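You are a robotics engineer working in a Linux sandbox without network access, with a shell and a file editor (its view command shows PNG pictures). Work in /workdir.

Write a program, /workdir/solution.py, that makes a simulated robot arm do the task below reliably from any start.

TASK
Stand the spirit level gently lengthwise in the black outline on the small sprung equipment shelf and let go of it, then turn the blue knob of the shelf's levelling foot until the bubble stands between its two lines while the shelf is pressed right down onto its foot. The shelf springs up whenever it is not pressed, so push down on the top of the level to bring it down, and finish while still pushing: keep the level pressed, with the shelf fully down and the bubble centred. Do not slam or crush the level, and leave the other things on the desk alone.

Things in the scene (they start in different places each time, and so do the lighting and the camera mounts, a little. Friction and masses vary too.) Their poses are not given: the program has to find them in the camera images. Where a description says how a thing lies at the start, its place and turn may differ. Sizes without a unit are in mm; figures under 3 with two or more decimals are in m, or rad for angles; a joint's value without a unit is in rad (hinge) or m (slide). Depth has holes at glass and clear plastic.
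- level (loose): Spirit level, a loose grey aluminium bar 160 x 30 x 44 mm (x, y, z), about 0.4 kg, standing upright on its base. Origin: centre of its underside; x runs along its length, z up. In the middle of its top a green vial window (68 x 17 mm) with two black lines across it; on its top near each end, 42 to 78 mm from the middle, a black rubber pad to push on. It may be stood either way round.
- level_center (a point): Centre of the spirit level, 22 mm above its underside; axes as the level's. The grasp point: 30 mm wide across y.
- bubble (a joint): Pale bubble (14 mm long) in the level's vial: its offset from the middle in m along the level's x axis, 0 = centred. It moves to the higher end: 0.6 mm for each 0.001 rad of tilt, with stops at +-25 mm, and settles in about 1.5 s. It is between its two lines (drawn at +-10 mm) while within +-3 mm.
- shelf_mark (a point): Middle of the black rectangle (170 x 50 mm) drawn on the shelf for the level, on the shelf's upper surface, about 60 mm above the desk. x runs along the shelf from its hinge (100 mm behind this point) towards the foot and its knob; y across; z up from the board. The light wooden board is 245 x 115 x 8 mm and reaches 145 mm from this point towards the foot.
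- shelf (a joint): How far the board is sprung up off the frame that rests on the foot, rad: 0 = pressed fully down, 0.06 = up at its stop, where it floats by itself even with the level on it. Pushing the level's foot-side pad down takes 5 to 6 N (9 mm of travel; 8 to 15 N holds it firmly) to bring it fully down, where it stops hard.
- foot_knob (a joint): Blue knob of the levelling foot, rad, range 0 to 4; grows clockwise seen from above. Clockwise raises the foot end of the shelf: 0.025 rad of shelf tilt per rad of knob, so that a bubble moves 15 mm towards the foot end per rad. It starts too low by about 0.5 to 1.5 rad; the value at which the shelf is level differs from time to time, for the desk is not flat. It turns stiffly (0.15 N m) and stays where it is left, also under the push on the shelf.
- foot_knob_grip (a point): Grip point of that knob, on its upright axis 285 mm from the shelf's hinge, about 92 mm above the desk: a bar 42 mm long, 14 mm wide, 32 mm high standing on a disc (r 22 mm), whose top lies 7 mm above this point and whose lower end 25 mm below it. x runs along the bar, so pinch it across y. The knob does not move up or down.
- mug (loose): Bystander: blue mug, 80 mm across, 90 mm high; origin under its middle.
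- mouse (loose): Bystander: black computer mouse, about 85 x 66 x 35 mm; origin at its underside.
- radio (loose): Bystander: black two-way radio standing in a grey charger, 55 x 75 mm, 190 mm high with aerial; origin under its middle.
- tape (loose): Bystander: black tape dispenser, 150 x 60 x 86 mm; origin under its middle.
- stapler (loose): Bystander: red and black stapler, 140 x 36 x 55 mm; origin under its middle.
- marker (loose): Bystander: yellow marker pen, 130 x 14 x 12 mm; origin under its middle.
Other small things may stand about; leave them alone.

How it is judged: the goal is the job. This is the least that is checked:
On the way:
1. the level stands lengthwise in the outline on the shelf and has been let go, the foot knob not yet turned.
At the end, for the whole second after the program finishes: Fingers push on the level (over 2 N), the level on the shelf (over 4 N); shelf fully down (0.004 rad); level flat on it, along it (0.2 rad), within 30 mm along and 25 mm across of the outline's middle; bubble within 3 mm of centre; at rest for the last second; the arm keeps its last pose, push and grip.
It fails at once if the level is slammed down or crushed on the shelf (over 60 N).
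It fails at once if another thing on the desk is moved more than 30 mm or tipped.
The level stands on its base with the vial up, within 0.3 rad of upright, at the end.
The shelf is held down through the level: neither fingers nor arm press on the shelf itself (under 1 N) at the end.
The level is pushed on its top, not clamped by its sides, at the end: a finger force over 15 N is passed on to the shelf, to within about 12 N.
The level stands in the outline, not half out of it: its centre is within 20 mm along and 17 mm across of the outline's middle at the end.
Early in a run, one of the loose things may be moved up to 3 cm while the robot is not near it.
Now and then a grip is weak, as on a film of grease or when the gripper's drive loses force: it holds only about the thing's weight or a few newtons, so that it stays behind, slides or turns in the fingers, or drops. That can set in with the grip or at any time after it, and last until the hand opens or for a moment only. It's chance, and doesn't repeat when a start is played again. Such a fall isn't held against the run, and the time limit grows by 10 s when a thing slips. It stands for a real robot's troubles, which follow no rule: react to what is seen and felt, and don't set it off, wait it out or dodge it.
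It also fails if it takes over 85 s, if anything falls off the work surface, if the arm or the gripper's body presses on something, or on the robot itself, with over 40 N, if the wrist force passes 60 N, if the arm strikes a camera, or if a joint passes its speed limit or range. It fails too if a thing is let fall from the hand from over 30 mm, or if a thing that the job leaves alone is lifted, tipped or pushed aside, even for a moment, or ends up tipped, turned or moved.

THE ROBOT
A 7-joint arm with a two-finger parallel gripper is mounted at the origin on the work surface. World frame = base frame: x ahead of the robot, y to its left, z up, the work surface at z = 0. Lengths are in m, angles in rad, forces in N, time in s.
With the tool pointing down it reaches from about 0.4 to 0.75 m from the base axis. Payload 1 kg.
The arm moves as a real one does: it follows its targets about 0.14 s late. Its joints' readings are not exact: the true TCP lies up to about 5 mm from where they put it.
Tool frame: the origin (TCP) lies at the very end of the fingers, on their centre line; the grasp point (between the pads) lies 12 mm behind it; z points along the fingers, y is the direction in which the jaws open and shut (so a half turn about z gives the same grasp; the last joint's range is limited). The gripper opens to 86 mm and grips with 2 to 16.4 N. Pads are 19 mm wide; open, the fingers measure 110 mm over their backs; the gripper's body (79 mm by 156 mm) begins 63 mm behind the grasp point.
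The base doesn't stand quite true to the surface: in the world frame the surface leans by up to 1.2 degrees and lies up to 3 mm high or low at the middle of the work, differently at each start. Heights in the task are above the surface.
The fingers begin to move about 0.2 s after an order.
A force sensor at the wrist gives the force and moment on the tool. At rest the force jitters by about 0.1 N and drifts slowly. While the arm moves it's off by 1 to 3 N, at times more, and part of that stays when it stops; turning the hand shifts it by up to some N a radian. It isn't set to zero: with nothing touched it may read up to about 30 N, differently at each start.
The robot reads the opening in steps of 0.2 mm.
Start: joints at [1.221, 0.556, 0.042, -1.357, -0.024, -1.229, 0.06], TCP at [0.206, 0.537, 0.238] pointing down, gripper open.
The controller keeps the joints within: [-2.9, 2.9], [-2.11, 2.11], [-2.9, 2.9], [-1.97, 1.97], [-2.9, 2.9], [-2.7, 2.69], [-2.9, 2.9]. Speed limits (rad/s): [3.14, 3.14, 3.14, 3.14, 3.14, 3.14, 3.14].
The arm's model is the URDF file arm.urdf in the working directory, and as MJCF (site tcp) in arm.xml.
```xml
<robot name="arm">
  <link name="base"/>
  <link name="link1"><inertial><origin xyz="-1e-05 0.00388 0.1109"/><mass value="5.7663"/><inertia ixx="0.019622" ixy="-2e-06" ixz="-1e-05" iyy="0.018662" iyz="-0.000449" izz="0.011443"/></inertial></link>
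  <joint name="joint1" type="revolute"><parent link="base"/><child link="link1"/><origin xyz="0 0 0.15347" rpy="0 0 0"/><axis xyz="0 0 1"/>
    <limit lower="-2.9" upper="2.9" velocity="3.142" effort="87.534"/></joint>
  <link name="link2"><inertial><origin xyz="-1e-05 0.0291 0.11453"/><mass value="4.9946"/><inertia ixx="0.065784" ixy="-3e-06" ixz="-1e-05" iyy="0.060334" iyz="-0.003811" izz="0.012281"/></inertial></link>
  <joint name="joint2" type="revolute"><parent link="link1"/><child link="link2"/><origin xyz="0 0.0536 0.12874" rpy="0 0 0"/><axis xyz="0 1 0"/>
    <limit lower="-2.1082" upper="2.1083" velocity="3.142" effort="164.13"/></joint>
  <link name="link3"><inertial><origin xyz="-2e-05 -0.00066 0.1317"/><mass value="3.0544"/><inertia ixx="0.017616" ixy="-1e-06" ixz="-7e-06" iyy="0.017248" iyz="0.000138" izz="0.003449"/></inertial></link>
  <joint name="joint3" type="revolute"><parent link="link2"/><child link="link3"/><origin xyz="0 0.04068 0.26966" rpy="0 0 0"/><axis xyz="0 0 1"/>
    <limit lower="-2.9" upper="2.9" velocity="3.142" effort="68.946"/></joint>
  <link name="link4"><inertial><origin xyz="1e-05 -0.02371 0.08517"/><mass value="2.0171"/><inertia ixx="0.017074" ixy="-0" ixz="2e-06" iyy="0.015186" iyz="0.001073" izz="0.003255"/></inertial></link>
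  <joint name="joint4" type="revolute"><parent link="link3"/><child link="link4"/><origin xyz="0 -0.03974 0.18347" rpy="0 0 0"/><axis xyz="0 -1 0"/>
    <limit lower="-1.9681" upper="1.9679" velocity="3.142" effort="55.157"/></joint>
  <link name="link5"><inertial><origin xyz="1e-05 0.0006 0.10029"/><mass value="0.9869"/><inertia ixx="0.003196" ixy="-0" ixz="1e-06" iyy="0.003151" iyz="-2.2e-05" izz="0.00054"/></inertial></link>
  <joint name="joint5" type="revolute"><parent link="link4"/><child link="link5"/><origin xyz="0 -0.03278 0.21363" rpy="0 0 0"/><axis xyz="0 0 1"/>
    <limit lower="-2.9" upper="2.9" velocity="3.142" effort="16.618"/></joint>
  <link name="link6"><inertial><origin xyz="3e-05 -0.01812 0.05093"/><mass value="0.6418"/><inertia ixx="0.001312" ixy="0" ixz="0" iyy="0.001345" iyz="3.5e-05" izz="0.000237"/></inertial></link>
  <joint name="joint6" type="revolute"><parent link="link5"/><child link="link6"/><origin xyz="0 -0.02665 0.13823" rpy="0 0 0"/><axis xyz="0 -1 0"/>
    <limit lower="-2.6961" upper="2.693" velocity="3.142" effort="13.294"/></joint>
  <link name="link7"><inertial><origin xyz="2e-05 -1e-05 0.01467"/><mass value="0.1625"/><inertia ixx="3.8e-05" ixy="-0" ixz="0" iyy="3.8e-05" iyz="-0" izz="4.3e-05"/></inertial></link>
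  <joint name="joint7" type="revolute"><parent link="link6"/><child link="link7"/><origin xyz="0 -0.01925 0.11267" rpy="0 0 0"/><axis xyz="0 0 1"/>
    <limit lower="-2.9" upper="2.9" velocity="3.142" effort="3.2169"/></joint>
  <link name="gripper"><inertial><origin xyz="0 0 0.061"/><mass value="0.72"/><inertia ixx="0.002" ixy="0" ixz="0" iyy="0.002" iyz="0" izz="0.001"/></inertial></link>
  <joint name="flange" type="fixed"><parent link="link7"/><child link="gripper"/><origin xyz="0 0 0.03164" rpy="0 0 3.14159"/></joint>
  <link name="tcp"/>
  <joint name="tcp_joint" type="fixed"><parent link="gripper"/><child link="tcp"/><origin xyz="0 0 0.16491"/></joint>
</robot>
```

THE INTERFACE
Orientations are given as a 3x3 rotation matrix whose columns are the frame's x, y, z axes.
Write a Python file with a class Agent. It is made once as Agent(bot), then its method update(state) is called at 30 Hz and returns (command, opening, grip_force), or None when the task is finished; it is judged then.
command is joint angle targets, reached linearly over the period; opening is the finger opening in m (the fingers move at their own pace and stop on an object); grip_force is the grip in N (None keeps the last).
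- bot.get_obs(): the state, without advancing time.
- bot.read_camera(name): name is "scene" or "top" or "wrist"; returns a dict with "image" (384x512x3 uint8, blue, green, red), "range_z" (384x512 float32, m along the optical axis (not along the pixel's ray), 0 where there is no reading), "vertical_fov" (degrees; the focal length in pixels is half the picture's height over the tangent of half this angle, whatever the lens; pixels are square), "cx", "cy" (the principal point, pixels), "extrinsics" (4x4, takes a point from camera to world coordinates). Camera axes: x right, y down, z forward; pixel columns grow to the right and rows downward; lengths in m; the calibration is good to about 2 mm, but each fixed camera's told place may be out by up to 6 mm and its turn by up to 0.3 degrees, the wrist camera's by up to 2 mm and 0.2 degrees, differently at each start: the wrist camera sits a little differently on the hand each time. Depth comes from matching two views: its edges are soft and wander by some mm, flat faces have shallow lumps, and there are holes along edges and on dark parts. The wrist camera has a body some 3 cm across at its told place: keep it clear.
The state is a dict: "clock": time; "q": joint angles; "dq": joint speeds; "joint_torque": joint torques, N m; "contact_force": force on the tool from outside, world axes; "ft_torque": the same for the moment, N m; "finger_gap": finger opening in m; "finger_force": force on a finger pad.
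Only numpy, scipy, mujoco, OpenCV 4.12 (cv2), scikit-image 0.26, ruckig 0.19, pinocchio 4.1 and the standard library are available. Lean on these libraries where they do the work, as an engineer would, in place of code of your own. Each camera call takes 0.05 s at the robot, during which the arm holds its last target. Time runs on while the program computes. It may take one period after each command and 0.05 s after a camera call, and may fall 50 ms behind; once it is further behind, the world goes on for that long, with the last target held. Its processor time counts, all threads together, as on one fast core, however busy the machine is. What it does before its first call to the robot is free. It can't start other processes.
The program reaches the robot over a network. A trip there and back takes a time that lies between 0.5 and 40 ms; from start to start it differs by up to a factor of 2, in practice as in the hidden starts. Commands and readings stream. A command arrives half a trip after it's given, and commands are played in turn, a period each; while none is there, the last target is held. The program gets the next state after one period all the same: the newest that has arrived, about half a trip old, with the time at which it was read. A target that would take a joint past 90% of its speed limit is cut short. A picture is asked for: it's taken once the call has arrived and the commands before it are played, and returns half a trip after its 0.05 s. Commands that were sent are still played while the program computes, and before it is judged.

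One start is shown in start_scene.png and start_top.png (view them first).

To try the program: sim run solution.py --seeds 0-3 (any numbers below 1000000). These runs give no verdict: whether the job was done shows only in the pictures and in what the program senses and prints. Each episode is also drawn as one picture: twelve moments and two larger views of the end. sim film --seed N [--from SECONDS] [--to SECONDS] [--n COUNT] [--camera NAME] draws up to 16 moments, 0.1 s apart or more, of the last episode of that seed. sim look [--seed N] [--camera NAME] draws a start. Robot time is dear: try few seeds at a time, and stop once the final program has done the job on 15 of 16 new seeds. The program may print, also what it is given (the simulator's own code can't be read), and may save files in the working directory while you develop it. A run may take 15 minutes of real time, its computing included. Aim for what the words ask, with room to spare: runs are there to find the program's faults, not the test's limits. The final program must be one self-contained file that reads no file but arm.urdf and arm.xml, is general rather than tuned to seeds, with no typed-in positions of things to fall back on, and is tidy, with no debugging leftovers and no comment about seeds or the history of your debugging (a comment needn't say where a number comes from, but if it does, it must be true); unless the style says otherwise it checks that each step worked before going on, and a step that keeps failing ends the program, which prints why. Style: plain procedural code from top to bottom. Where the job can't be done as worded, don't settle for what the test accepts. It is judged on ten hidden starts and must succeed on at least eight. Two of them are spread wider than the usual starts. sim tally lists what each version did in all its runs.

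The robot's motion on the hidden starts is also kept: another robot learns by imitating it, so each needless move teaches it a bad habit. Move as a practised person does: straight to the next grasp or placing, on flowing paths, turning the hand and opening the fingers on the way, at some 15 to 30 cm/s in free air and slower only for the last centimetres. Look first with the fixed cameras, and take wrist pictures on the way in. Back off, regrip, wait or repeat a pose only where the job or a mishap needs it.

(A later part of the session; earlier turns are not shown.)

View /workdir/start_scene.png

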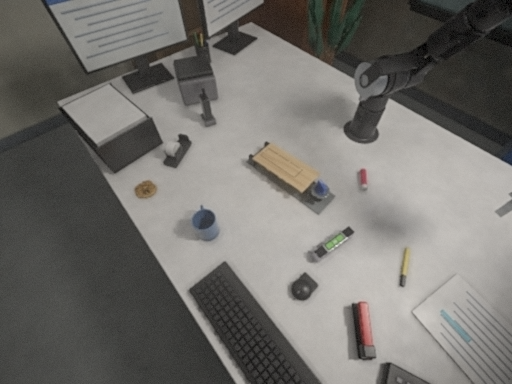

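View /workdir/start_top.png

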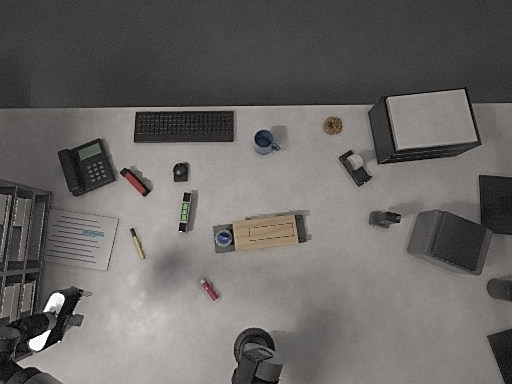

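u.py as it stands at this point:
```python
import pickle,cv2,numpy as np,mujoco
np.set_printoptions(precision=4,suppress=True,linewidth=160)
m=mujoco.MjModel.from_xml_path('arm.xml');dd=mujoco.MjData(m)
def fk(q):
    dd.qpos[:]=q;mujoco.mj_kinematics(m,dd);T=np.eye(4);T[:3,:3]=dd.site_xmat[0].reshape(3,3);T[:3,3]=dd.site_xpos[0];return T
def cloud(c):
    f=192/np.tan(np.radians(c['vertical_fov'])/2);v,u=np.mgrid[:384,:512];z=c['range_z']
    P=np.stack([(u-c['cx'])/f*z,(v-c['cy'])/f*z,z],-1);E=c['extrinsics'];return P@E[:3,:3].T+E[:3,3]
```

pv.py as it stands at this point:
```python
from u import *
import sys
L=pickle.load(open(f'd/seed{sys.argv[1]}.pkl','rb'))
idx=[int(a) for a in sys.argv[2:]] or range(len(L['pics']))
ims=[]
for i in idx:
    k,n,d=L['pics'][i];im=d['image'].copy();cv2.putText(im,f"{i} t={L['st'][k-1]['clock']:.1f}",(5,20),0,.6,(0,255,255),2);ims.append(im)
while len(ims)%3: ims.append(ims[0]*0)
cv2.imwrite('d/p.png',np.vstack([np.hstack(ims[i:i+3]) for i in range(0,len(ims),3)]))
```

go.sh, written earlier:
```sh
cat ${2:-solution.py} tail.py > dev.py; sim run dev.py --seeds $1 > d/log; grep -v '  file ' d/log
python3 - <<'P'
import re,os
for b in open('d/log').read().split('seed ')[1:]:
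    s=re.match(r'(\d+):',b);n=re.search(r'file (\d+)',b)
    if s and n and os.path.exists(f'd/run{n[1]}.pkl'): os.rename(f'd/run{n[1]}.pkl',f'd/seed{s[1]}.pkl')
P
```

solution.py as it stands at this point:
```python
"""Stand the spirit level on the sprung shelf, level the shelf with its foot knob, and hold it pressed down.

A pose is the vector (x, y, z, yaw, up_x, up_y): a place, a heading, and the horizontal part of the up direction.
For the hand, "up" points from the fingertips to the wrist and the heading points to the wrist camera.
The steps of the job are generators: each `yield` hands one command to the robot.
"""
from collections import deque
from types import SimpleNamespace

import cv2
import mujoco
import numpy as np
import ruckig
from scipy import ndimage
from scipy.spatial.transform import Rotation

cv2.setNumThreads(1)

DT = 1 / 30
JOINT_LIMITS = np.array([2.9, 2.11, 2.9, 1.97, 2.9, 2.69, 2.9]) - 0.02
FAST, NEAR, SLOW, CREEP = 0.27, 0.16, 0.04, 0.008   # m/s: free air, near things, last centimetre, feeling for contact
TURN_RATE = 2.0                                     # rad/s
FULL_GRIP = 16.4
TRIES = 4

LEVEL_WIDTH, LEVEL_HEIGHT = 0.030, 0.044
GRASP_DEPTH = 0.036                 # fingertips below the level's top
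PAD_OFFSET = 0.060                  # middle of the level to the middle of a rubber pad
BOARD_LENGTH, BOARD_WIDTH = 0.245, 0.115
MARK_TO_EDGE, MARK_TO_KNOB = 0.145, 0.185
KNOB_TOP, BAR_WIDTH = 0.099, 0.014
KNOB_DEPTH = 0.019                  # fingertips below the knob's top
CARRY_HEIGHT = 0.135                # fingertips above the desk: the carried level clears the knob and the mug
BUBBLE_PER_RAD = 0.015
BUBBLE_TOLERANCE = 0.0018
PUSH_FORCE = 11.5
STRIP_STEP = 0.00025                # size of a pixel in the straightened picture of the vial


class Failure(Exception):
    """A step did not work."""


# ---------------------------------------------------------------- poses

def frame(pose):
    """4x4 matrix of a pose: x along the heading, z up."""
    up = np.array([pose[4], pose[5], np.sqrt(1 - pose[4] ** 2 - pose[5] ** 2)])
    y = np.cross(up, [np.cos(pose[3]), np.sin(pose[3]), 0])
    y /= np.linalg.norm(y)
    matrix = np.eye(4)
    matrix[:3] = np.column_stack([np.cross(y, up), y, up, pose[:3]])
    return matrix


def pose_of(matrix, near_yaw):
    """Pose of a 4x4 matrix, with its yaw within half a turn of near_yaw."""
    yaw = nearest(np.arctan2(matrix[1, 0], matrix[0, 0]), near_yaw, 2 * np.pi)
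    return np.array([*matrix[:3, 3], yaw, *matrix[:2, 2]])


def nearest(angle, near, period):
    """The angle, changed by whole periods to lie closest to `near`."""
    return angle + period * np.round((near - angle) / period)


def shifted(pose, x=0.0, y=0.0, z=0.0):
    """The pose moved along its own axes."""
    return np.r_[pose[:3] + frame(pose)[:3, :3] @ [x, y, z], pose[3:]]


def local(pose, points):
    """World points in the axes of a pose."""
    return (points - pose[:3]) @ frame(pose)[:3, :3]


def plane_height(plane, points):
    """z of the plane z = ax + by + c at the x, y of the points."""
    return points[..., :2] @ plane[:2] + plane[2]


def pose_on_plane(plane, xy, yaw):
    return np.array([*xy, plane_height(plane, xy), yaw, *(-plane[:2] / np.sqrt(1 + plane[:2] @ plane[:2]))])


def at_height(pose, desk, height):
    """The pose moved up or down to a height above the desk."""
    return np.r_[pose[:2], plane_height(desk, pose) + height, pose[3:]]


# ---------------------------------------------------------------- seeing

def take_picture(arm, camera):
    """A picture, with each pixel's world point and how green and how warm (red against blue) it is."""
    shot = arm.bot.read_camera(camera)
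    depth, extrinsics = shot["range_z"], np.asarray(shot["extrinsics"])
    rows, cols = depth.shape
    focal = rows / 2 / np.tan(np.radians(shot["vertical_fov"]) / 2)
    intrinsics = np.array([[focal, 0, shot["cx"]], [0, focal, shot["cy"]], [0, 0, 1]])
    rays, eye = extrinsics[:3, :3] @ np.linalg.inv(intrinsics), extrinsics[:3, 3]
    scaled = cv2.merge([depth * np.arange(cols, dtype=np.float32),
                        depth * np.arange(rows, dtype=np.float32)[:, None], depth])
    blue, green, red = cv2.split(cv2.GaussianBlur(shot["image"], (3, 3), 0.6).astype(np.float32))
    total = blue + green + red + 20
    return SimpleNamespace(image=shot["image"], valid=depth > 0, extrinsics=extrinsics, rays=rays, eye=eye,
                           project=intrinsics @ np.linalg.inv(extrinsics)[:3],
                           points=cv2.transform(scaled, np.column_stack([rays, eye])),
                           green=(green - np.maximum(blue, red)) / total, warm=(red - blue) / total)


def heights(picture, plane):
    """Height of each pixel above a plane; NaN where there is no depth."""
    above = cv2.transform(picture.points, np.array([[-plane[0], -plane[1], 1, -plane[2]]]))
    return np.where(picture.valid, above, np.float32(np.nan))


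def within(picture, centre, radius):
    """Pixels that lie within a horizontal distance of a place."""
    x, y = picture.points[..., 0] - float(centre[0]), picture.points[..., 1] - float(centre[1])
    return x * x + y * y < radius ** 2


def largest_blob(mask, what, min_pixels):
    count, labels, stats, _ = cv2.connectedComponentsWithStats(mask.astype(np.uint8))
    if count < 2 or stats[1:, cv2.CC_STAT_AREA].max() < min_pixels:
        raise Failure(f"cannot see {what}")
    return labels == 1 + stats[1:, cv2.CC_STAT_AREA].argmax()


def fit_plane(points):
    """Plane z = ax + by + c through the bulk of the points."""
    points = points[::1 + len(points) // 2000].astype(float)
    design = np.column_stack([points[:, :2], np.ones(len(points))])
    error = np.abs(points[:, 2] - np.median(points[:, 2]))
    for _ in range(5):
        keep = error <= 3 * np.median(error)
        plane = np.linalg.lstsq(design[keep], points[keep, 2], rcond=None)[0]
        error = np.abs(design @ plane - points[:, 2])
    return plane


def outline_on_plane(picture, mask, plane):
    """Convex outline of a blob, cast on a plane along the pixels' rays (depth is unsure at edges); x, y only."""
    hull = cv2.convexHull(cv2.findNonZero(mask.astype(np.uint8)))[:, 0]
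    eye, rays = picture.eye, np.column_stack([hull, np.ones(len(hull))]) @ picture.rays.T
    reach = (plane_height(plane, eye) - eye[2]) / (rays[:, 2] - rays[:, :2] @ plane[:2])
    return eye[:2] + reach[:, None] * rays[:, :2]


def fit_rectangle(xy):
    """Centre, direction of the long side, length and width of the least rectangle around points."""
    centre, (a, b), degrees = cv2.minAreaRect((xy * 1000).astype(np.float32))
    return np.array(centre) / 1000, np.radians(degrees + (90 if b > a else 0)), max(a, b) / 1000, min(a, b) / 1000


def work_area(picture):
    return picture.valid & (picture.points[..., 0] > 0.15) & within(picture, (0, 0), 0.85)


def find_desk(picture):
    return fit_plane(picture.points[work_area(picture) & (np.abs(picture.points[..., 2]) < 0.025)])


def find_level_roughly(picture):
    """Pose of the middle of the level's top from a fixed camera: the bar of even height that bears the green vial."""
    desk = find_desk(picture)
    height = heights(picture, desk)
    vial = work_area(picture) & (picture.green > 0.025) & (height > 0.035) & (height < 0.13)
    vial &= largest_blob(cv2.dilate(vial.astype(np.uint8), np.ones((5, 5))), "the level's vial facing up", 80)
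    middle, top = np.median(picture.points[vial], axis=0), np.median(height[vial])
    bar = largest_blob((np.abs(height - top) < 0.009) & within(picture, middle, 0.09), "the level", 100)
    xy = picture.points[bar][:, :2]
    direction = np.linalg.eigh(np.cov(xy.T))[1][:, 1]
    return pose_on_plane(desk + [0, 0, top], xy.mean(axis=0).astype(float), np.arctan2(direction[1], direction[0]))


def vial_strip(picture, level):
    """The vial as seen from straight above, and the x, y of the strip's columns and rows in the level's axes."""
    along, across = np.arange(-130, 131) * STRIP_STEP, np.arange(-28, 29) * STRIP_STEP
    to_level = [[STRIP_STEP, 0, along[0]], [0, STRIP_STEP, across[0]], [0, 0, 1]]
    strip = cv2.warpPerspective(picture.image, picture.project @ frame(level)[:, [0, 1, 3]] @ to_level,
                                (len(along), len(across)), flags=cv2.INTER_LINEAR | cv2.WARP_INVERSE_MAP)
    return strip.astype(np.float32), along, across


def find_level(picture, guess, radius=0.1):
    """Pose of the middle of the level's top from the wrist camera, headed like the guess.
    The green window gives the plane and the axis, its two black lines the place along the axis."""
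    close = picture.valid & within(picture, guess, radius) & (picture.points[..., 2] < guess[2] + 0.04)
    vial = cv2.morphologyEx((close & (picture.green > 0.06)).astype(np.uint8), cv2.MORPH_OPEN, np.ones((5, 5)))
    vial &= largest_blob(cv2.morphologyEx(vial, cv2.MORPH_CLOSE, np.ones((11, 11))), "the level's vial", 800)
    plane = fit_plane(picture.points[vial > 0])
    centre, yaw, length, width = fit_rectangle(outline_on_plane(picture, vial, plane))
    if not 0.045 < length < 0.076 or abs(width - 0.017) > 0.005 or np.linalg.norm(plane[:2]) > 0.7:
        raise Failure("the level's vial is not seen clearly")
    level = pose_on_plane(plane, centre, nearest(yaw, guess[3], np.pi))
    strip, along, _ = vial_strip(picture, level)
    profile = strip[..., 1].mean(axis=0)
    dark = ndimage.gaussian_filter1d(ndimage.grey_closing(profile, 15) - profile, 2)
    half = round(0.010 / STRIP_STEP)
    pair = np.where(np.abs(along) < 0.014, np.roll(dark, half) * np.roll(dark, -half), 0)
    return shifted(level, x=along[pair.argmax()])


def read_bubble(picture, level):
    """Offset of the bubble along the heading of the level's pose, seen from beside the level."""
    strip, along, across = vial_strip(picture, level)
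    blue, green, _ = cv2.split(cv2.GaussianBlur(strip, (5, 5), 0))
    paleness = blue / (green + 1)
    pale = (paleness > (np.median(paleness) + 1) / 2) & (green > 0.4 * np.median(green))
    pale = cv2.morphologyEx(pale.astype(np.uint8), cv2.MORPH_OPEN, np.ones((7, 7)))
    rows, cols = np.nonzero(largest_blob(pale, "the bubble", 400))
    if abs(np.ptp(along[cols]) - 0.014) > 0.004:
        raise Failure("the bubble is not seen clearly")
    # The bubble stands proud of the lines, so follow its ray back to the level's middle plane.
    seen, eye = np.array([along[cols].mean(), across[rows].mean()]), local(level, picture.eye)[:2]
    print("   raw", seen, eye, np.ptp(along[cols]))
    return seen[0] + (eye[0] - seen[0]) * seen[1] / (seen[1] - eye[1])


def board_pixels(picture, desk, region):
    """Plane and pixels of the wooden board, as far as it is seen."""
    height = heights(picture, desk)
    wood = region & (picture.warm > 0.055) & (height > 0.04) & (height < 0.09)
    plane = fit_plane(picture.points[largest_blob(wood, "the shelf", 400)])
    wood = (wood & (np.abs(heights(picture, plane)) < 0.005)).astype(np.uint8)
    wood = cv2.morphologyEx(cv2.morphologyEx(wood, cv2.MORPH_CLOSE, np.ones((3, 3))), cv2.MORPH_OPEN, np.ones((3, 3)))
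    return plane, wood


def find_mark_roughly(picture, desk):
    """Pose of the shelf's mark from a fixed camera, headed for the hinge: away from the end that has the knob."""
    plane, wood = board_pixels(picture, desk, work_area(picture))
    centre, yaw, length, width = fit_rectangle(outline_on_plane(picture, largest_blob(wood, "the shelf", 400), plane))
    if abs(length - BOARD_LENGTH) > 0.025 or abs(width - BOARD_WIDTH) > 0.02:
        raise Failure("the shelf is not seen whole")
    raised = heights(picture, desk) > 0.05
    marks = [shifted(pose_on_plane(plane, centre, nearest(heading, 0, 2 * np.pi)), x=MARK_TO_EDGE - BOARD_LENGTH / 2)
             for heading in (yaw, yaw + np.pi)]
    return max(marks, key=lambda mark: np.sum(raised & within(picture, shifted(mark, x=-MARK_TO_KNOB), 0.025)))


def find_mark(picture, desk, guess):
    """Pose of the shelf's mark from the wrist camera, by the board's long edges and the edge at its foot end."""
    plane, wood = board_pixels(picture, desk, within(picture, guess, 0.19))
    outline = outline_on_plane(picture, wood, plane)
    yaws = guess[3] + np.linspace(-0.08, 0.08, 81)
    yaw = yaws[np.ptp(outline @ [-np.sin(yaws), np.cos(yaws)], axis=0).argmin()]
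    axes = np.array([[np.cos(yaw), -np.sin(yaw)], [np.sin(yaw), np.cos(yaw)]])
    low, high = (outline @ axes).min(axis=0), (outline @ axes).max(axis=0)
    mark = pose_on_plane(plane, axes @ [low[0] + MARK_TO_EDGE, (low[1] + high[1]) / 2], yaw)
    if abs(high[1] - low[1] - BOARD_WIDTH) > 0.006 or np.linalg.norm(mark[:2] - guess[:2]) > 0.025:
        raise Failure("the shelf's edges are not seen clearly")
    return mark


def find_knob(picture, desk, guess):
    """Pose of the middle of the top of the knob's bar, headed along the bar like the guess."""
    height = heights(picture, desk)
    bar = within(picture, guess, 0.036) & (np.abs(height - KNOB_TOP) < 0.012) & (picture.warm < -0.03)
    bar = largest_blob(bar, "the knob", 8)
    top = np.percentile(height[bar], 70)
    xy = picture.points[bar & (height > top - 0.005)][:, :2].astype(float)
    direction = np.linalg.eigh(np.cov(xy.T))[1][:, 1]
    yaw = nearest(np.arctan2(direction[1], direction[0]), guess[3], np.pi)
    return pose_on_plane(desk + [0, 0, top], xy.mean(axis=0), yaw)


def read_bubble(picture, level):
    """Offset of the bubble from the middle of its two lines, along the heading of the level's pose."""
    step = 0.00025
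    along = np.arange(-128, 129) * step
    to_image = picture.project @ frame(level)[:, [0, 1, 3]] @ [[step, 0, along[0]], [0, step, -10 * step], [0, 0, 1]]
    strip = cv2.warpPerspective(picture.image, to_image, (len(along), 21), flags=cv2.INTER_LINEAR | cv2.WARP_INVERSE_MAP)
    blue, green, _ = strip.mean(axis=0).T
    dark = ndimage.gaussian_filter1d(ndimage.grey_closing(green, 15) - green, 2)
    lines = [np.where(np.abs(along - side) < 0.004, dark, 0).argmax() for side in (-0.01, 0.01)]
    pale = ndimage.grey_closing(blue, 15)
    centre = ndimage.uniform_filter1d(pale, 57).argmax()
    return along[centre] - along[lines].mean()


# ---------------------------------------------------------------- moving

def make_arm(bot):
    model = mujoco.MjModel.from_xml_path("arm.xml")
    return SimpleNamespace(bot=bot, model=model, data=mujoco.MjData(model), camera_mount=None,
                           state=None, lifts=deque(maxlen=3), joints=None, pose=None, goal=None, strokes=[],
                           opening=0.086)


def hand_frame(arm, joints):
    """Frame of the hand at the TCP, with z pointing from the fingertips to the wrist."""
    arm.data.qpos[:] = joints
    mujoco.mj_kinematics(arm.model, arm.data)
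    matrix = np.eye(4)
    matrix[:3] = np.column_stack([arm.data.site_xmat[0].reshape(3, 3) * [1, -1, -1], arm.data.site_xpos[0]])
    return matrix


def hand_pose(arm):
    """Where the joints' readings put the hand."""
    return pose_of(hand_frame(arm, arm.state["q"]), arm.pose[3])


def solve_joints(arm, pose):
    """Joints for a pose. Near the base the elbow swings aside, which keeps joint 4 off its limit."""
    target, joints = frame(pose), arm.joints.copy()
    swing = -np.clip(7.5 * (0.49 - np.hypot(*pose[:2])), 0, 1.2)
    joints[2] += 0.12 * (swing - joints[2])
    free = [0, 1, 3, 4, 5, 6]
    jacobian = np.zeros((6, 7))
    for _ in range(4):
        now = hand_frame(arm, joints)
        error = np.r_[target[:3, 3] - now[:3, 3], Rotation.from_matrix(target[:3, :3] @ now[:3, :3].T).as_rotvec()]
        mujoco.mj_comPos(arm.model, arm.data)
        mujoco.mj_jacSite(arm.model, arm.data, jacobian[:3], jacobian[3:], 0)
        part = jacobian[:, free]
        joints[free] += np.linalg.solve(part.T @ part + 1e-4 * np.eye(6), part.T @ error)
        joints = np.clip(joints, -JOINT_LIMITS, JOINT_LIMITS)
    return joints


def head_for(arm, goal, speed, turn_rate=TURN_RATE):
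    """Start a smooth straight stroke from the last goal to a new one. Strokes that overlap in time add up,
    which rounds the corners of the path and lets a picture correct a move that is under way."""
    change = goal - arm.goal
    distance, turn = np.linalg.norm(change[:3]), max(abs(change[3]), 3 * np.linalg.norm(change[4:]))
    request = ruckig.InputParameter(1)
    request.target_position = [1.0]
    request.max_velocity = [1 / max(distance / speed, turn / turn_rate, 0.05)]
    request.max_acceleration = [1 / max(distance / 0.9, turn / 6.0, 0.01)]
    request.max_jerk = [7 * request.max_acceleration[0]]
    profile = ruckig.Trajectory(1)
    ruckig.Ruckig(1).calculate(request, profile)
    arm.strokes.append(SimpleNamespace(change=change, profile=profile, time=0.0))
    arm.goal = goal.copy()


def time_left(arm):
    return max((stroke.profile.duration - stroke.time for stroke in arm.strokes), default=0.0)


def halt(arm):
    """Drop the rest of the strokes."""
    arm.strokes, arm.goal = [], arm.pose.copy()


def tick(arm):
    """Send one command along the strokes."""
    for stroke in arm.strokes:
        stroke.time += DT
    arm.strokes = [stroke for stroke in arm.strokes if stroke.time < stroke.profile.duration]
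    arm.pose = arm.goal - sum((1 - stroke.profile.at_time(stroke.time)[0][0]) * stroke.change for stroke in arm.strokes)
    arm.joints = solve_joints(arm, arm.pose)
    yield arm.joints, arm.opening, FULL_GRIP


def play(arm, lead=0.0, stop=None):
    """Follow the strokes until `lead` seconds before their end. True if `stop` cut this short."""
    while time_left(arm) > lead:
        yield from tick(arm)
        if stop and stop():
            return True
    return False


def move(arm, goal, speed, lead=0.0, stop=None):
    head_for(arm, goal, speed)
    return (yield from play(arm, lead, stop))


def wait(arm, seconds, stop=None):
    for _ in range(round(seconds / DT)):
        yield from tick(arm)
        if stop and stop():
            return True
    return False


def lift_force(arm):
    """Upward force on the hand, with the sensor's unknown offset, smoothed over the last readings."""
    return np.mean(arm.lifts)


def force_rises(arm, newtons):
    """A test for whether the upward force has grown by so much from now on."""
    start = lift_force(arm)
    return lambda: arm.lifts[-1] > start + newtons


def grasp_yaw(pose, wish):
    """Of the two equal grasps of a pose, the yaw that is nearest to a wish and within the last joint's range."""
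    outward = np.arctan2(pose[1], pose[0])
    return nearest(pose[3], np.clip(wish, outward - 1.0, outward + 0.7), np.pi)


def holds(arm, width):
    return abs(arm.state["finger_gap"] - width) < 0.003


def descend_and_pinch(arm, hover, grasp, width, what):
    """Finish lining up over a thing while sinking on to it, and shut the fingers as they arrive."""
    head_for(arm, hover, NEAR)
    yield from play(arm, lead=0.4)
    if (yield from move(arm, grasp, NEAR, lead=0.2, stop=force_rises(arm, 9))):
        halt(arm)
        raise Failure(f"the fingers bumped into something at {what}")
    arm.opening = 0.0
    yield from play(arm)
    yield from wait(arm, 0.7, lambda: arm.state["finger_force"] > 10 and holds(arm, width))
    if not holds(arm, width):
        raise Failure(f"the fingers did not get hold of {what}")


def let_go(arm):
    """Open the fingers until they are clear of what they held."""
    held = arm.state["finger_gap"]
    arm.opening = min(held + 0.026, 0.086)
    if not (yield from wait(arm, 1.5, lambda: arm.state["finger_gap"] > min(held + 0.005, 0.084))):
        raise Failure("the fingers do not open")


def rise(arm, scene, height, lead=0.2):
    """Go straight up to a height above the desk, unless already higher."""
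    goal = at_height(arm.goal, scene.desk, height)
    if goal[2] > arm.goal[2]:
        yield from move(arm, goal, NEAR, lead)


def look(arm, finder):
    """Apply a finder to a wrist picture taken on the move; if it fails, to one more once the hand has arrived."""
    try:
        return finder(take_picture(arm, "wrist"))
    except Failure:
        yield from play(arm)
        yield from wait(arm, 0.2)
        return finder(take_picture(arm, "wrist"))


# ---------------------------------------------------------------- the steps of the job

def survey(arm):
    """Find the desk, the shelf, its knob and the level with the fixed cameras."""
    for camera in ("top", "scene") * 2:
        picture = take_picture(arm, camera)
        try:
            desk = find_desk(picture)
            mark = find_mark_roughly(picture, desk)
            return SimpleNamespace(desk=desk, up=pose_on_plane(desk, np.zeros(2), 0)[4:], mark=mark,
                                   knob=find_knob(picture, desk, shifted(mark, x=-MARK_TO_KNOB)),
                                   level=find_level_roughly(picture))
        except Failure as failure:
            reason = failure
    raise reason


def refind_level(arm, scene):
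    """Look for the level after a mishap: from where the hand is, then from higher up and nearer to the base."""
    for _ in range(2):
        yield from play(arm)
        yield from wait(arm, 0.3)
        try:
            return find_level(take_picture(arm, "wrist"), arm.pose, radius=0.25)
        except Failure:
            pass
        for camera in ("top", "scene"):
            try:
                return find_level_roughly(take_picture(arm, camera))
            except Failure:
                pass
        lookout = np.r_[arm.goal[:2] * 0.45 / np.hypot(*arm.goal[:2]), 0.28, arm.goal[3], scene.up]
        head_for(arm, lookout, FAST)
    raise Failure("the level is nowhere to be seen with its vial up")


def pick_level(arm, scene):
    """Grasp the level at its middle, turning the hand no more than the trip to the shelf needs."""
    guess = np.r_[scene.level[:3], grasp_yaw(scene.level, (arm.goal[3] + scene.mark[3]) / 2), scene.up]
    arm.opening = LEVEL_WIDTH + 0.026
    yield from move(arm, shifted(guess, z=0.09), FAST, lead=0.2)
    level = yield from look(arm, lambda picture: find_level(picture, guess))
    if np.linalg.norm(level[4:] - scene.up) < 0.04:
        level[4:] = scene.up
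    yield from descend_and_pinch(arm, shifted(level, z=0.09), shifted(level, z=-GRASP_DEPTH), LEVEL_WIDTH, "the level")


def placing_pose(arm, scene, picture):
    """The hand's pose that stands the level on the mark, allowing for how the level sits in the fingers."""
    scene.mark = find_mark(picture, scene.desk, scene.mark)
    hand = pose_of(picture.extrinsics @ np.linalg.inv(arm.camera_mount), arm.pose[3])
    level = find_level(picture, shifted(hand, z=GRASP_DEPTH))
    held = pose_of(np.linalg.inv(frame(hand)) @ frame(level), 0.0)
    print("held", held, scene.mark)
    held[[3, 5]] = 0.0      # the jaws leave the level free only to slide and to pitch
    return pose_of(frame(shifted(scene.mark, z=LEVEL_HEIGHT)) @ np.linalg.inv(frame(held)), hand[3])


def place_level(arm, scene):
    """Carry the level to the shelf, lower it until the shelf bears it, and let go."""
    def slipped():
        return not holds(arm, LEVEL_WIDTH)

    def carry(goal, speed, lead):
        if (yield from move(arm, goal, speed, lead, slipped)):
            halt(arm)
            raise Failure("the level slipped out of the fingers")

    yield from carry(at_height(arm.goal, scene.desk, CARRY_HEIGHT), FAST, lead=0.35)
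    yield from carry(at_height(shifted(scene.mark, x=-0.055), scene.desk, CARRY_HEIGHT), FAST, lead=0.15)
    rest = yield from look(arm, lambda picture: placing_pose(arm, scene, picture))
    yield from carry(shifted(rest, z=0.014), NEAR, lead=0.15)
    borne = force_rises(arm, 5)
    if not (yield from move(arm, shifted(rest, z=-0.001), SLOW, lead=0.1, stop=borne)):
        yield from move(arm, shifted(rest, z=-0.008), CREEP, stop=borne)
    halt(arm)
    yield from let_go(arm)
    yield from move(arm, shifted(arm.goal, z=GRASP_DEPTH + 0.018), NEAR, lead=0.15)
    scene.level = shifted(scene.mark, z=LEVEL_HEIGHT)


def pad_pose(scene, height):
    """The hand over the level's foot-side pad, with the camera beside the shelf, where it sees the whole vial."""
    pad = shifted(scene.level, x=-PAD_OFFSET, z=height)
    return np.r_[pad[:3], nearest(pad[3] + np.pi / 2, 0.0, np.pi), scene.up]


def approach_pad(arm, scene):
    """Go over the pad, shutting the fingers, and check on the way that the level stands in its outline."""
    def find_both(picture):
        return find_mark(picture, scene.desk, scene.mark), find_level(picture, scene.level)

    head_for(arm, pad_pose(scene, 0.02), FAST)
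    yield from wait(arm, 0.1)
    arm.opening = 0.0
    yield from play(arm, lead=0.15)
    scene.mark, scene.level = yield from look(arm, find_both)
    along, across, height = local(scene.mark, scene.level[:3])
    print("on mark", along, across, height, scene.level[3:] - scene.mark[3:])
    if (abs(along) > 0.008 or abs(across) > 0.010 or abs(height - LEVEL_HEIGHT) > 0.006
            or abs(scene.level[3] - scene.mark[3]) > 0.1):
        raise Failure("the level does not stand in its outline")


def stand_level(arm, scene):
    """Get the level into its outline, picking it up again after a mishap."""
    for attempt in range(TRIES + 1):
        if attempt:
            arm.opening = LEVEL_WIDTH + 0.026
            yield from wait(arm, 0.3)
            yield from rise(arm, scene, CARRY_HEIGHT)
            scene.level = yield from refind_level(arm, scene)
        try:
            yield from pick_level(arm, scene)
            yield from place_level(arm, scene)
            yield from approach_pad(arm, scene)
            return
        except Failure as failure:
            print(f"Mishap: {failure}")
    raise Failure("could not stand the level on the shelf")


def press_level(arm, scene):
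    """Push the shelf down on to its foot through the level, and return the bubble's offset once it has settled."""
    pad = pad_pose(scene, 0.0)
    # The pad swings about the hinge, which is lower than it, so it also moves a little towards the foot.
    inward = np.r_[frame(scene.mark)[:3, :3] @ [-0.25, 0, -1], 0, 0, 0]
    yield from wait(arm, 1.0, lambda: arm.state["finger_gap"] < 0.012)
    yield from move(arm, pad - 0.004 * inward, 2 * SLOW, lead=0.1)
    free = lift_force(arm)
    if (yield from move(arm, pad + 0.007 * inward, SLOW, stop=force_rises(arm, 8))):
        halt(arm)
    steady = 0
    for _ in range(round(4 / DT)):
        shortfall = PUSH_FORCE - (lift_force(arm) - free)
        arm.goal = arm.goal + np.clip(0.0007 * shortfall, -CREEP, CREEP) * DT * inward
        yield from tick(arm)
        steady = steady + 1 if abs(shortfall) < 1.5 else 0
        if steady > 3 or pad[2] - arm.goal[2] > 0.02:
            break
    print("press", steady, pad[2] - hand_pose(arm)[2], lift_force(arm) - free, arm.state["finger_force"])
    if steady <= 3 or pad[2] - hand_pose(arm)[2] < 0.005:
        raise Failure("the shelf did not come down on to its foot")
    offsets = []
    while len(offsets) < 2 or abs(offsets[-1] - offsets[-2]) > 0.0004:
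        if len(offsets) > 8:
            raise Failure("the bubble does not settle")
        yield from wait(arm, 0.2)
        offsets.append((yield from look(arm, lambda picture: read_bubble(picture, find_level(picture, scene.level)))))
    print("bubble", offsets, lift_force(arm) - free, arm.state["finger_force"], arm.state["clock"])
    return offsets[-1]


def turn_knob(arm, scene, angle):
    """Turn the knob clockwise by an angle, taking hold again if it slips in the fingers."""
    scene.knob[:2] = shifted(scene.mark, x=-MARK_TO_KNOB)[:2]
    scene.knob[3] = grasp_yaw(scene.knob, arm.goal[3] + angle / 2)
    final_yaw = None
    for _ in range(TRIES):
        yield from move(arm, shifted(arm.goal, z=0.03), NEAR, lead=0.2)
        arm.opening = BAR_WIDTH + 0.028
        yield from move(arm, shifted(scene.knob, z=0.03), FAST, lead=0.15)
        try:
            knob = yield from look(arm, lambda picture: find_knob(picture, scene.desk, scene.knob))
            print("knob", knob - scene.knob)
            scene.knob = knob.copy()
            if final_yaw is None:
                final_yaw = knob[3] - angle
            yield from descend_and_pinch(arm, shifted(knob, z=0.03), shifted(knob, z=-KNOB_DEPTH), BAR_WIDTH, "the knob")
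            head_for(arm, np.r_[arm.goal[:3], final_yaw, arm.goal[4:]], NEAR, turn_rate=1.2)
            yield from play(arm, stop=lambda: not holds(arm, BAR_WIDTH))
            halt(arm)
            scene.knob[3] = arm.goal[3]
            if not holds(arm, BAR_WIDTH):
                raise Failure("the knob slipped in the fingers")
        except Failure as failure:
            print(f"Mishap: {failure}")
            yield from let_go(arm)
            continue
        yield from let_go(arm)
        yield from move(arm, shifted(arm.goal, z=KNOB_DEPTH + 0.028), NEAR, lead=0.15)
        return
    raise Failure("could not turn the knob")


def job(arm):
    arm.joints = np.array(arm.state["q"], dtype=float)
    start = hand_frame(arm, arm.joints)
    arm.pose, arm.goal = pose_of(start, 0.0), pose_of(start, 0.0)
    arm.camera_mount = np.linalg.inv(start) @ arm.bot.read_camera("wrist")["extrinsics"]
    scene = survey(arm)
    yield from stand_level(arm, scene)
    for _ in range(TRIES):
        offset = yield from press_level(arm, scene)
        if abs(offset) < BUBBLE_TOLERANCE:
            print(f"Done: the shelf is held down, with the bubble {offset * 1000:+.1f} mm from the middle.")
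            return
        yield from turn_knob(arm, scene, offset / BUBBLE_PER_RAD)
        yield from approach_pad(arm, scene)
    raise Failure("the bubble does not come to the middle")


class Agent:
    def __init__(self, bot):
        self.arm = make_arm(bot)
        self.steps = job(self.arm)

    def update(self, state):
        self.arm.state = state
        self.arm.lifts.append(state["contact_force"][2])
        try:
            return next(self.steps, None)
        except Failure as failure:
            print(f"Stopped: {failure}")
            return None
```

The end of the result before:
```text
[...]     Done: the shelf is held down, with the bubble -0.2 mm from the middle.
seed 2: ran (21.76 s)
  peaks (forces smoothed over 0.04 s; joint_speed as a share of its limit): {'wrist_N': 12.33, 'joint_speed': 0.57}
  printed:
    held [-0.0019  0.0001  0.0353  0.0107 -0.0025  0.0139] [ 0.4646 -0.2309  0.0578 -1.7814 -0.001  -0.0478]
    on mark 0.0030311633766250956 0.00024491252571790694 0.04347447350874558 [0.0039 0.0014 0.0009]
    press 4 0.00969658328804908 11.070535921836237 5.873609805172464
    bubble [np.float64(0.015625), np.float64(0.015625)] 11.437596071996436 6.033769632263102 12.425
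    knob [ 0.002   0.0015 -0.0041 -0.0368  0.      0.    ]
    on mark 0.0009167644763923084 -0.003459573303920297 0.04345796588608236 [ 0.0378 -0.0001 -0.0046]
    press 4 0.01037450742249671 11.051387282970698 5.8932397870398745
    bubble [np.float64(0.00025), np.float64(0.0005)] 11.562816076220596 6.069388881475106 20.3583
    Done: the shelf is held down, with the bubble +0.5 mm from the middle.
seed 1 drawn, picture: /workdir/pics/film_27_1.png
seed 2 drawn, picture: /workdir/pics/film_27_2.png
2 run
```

```bash
cd /workdir; python3 - <<'E'
s=open('solution.py').read()
i=s.rindex('def read_bubble');j=s.index('# ---------------------------------------------------------------- moving')
s=s[:i]+s[j:]
s=s.replace('''    pad = pad_pose(scene, 0.0)
    # The pad swings about the hinge, which is lower than it, so it also moves a little towards the foot.
    inward = np.r_[frame(scene.mark)[:3, :3] @ [-0.25, 0, -1], 0, 0, 0]
''','''    pad, inward = pad_pose(scene, 0.0), push_direction(scene)
''').replace('''def approach_pad''','''def push_direction(scene):
    """The way the pad goes as the shelf swings down about its hinge: down, and a little towards the foot."""
    return np.r_[frame(scene.mark)[:3, :3] @ [-0.25, 0, -1], 0, 0, 0]


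def approach_pad''').replace('''        yield from turn_knob(arm, scene, offset''','''        yield from move(arm, arm.goal - 0.014 * push_direction(scene), SLOW, lead=0.08)    # let the shelf up gently
        yield from turn_knob(arm, scene, offset''').replace('''        yield from move(arm, shifted(arm.goal, z=0.03), NEAR, lead=0.2)
''','''        yield from rise(arm, scene, KNOB_TOP + 0.03)
''')
open('solution.py','w').write(s)
E
cat > t3.py <<'E'
from u import *
import solution as S,sys
from types import SimpleNamespace as N
for sd in sys.argv[1:]:
  L=pickle.load(open(f'd/seed{sd}.pkl','rb'))
  for i in range(4,len(L['pics'])):
    k,n,d=L['pics'][i]
    p=S.take_picture(N(bot=N(read_camera=lambda n:d)),n);g=L['cmd'][k-1][1].copy();g[3]=-1.57
    try:
        l=S.find_level(p,g,.15);print(i,S.read_bubble(p,l),np.percentile(p.green[(p.green>.04)],[20,50]))
    except S.Failure as e:print(i,e)
E
python3 t3.py 1 2; python3 pv.py 1
```

View /workdir/d/p.png

```text
   raw [-0.0169 -0.0003] [-0.0413  0.0688] 0.013
4 -0.016972434354733733 [0.0785 0.1057]
   raw [ 0.0196 -0.0004] [-0.0518  0.0688] 0.012750000000000003
5 0.01915492484666781 [0.079 0.108]
   raw [ 0.0196 -0.0004] [-0.052   0.0703] 0.013000000000000001
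6 0.019122476182686785 [0.0792 0.1077]
7 cannot see the level's vial
   raw [-0.0251 -0.0005] [-0.0776  0.0732] 0.012750000000000001
8 -0.025462105211119156 [0.0802 0.1065]
   raw [ 0.0004 -0.0003] [-0.0566  0.0701] 0.012750000000000001
9 0.00016881768204801776 [0.0804 0.1085]
   raw [ 0.0005 -0.0003] [-0.0564  0.0694] 0.012750000000000001
10 0.00019821424103414766 [0.0804 0.1085]
   raw [-0.0214 -0.0003] [-0.0449  0.0688] 0.0125
4 -0.021536600463700213 [0.0837 0.1104]
   raw [ 0.0155 -0.0002] [-0.0534  0.0689] 0.012500000000000002
5 0.015314809807153029 [0.0856 0.1136]
   raw [ 0.0156 -0.0003] [-0.0533  0.0687] 0.012499999999999999
6 0.015346901626240415 [0.0859 0.1133]
7 cannot see the level's vial
   raw [-0.0253 -0.0001] [-0.0826  0.0741] 0.012750000000000001
8 -0.025365852358790974 [0.0861 0.1104]
   raw [-0.0001 -0.0002] [-0.0552  0.0677] 0.012750000000000001
9 -0.0003102284643195859 [0.0844 0.1121]
   raw [ 0.0001 -0.0003] [-0.0549  0.0679] 0.012750000000000001
10 -8.049439715395406e-05 [0.0846 0.1122]
```

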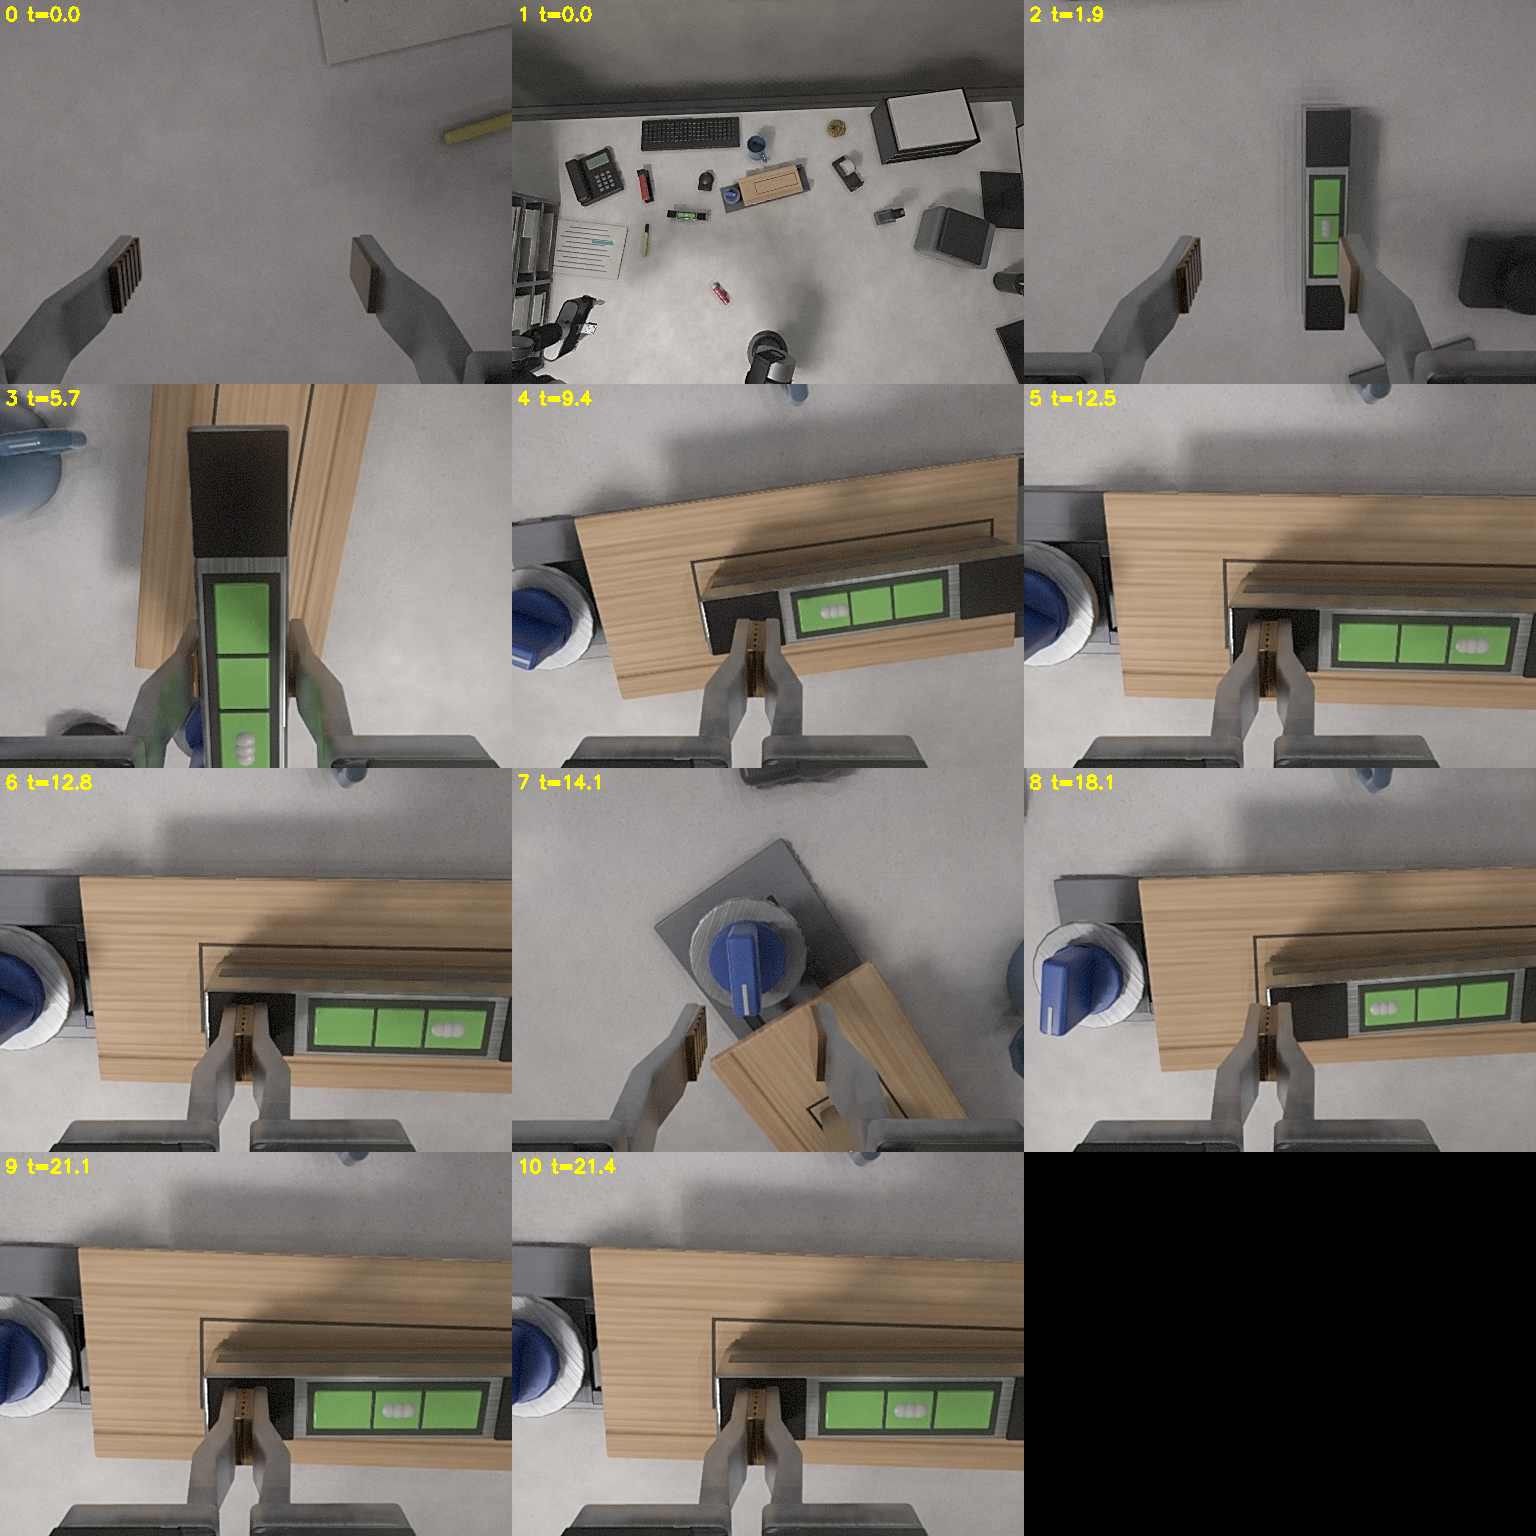

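```bash
cd /workdir; python3 - <<'E'
s=open('solution.py').read()
i=s.index('    # The bubble stands proud');j=s.index('def board_pixels')
s=s[:i]+"    return along[cols].mean()\n\n\n"+s[j:]
s=s.replace("strip, along, across = vial","strip, along = vial").replace("strip, along, _ = vial","strip, along = vial").replace("float32), along, across","float32), along").replace("and the x, y of the strip's columns and rows in the level's axes","and how far along the level each column of that strip lies").replace('''rows, cols = np.nonzero(largest_blob(pale, "the bubble", 400))''','''cols = np.nonzero(largest_blob(pale, "the bubble", 400))[1]''').replace(", seen from beside the level","").replace("green > 0.06","green > 0.05").replace("z=0.09), FAST, lead=0.2","z=0.09), FAST, lead=0.15").replace('print("bubble", offsets','print("bubble", np.array(offsets)').replace('along, across, height, scene.level[3:]','np.array([along, across, height]), scene.level[3:]').replace('''steady, pad[2] - hand_pose(arm)[2], lift_force(arm) - free, arm.state["finger_force"])''','''steady, np.array([pad[2] - hand_pose(arm)[2], lift_force(arm) - free, arm.state["finger_force"]]))''').replace('''lift_force(arm) - free, arm.state["finger_force"], arm.state["clock"])''','''np.array([lift_force(arm) - free, arm.state["finger_force"], arm.state["clock"]]))''')
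open('solution.py','w').write(s)
E
bash go.sh 3-10 | grep -v drawn
```

```text
seed 3: ran (29.67 s)
  peaks (forces smoothed over 0.04 s; joint_speed as a share of its limit): {'wrist_N': 12.01, 'joint_speed': 0.59}
  printed:
    held [ 0.0005  0.0002  0.0356  0.0019 -0.0043  0.001 ] [ 0.5078 -0.0891  0.0571 -1.5318 -0.0128 -0.0354]
    on mark [0.0108 0.0005 0.0436] [ 0.0012 -0.0049  0.    ]
    Mishap: the level does not stand in its outline
    held [-0.0001  0.0003  0.0349  0.0011  0.0343  0.0074] [ 0.5074 -0.0798  0.0573 -1.5318 -0.013  -0.0355]
    on mark [0.0012 0.0005 0.0436] [-0.0009  0.0034  0.0003]
    press 4 [ 0.0106 10.9841  5.6457]
    bubble [0.0174 0.0175] [11.4548  5.8239 19.9417]
    knob [ 0.0011  0.0029 -0.0013  0.1093  0.      0.    ]
    on mark [ 0.0013 -0.0008  0.0436] [0.0222 0.0015 0.0031]
    press 4 [ 0.0106 11.0682  5.7988]
    bubble [0.0005 0.0009] [11.5386  5.9724 28.2917]
    Done: the shelf is held down, with the bubble +0.9 mm from the middle.
seed 4: ran (22.15 s)
  peaks (forces smoothed over 0.04 s; joint_speed as a share of its limit): {'wrist_N': 12.72, 'joint_speed': 0.58}
  printed:
    held [ 0.0001  0.0002  0.035   0.0033 -0.003   0.0027] [ 0.5557 -0.194   0.065  -1.7764  0.0099 -0.0336]
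    on mark [0.0027 0.0011 0.0434] [-0.0015  0.0064 -0.0006]
    press 4 [ 0.0088 10.6407  5.606 ]
    bubble [0.0131 0.0131] [11.0313  5.7765 12.3667]
    knob [0.0027 0.0035 0.0039 0.0179 0.     0.    ]
    on mark [ 0.0019 -0.0011  0.0434] [ 0.0271  0.0054 -0.0039]
    press 4 [ 0.0092 10.686   5.4692]
    bubble [0. 0.] [11.1411  5.6329 20.7417]
    Done: the shelf is held down, with the bubble +0.0 mm from the middle.
seed 5: ran (23.1 s)
  peaks (forces smoothed over 0.04 s; joint_speed as a share of its limit): {'wrist_N': 11.79, 'joint_speed': 0.59}
  printed:
    held [ 0.0005 -0.0002  0.0352 -0.002   0.0134  0.0087] [ 0.6516 -0.0856  0.0588 -1.6795  0.0034 -0.0509]
    on mark [0.0019 0.0005 0.0434] [-0.0072  0.0012  0.0002]
    press 4 [ 0.0092 10.3927  5.413 ]
    bubble [0.0137 0.0136] [10.6156  5.5503 12.9083]
    knob [0.0013 0.0054 0.0024 0.0816 0.     0.    ]
    on mark [ 0.0013 -0.0033  0.0434] [ 0.044   0.0011 -0.0017]
    press 4 [ 0.0095 10.3665  5.315 ]
    bubble [0.0002 0.0002] [10.7433  5.4664 21.6833]
    Done: the shelf is held down, with the bubble +0.2 mm from the middle.
seed 6: ran (23.78 s)
  peaks (forces smoothed over 0.04 s; joint_speed as a share of its limit): {'wrist_N': 11.58, 'joint_speed': 0.59}
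  printed:
    held [-0.0005 -0.0006  0.035   0.0003 -0.0023  0.0023] [ 0.626  -0.1472  0.0643 -1.6311  0.0189 -0.0321]
    on mark [0.0029 0.0005 0.0434] [ 0.0014 -0.0053 -0.0007]
    press 4 [ 0.0117 10.5407  5.4921]
    bubble [0.0177 0.0176] [10.7245  5.6376 13.1   ]
    knob [ 0.0022  0.0034 -0.0009 -0.039   0.      0.    ]
    on mark [ 0.0029 -0.0007  0.0434] [ 0.0191  0.0041 -0.0022]
    press 4 [ 0.0119 10.5769  5.2575]
    bubble [0.0004 0.0004] [10.9118  5.3862 22.375 ]
    Done: the shelf is held down, with the bubble +0.4 mm from the middle.
seed 7: ran (31.51 s)
  peaks (forces smoothed over 0.04 s; joint_speed as a share of its limit): {'wrist_N': 11.6, 'joint_speed': 0.6}
  printed:
    held [ 0.0005  0.0008  0.0357  0.003  -0.007   0.006 ] [ 0.6215 -0.1838  0.0598 -1.7047 -0.0062 -0.052 ]
    on mark [0.013  0.0013 0.0436] [ 0.0018 -0.0028  0.0009]
    Mishap: the level does not stand in its outline
    held [-0.0013  0.001   0.035   0.0008  0.0385  0.011 ] [ 0.6227 -0.174   0.0603 -1.7067 -0.0067 -0.0527]
    on mark [0.0024 0.0005 0.0436] [ 0.0028 -0.0032  0.0028]
    press 4 [ 0.0098 10.4339  5.5399]
    bubble [0.0143 0.0142] [10.8138  5.6931 21.5167]
    knob [ 0.0012  0.0017 -0.0054  0.0204  0.      0.    ]
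    on mark [ 0.0022 -0.0018  0.0435] [ 0.033   0.0061 -0.0007]
    press 4 [ 0.0101 10.3958  5.2537]
    bubble [0.0004 0.0003] [10.7766  5.4059 30.1   ]
    Done: the shelf is held down, with the bubble +0.3 mm from the middle.
seed 8: ran (30.26 s)
  peaks (forces smoothed over 0.04 s; joint_speed as a share of its limit): {'wrist_N': 11.75, 'joint_speed': 0.59}
  printed:
    held [-0.0003  0.001   0.0355  0.0022  0.0112  0.0122] [ 0.5205 -0.0796  0.0617 -1.432   0.0204 -0.0262]
    on mark [0.0153 0.0003 0.0436] [-0.0007  0.0061  0.0009]
    Mishap: the level does not stand in its outline
    held [-0.0003  0.001   0.0348 -0.0006  0.0302  0.01  ] [ 0.5182 -0.0649  0.062  -1.432   0.0208 -0.0261]
    on mark [0.0005 0.0003 0.0436] [-0.0018  0.0086  0.0019]
    press 4 [ 0.0104 10.8223  5.6113]
    bubble [0.0182 0.0183] [11.2505  5.7649 20.3   ]
    knob [ 0.0004  0.0028 -0.0001 -0.0386  0.      0.    ]
    on mark [ 0.0013 -0.0013  0.0435] [ 0.0093  0.0011 -0.0025]
    press 4 [ 0.0107 10.8638  5.6011]
    bubble [0.0001 0.0004] [11.4173  5.7746 28.8667]
    Done: the shelf is held down, with the bubble +0.4 mm from the middle.
seed 9: ran (31.81 s)
  peaks (forces smoothed over 0.04 s; joint_speed as a share of its limit): {'wrist_N': 12.47, 'joint_speed': 0.6}
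  printed:
    held [-0.0015 -0.0004  0.0349  0.0011  0.0057  0.0125] [ 0.6151 -0.1209  0.0616 -1.4341  0.0251 -0.0164]
    on mark [0.0091 0.0013 0.0434] [0.0065 0.0031 0.0005]
    Mishap: the level does not stand in its outline
    held [-0.0004 -0.0004  0.0342  0.0018  0.0251  0.0133] [ 0.6137 -0.1141  0.0615 -1.4301  0.0255 -0.0161]
    on mark [0.0019 0.0013 0.0434] [0.0106 0.0057 0.0017]
    press 4 [ 0.0107 10.4529  5.6438]
    bubble [0.0189 0.0189] [10.9479  5.7983 21.1833]
    knob [0.0013 0.0047 0.0006 0.0308 0.     0.    ]
    on mark [ 0.0012 -0.0012  0.0434] [ 0.0296 -0.0055 -0.0026]
    press 4 [ 0.0111 10.53    5.2621]
    bubble [0.0003 0.0004] [10.8849  5.4164 30.4   ]
    Done: the shelf is held down, with the bubble +0.4 mm from the middle.
seed 10: ran (21.66 s)
  peaks (forces smoothed over 0.04 s; joint_speed as a share of its limit): {'wrist_N': 11.65, 'joint_speed': 0.58}
  printed:
    held [-0.0008  0.0016  0.0358  0.0024  0.0073  0.014 ] [ 0.578  -0.1256  0.062  -1.7476  0.0114 -0.045 ]
    on mark [0.0014 0.0007 0.0436] [-0.0006  0.0062  0.0006]
    press 4 [ 0.0087 10.4446  5.2326]
    bubble [0.0119 0.0118] [10.8104  5.3782 11.9417]
    knob [ 0.001   0.0015 -0.0037 -0.0132  0.      0.    ]
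    on mark [ 0.0012 -0.0019  0.0436] [ 0.0409  0.0043 -0.0017]
    press 4 [ 0.009  10.4523  5.3036]
    bubble [-0.0001  0.0002] [11.0755  5.4513 20.275 ]
    Done: the shelf is held down, with the bubble +0.2 mm from the middle.
8 run
```

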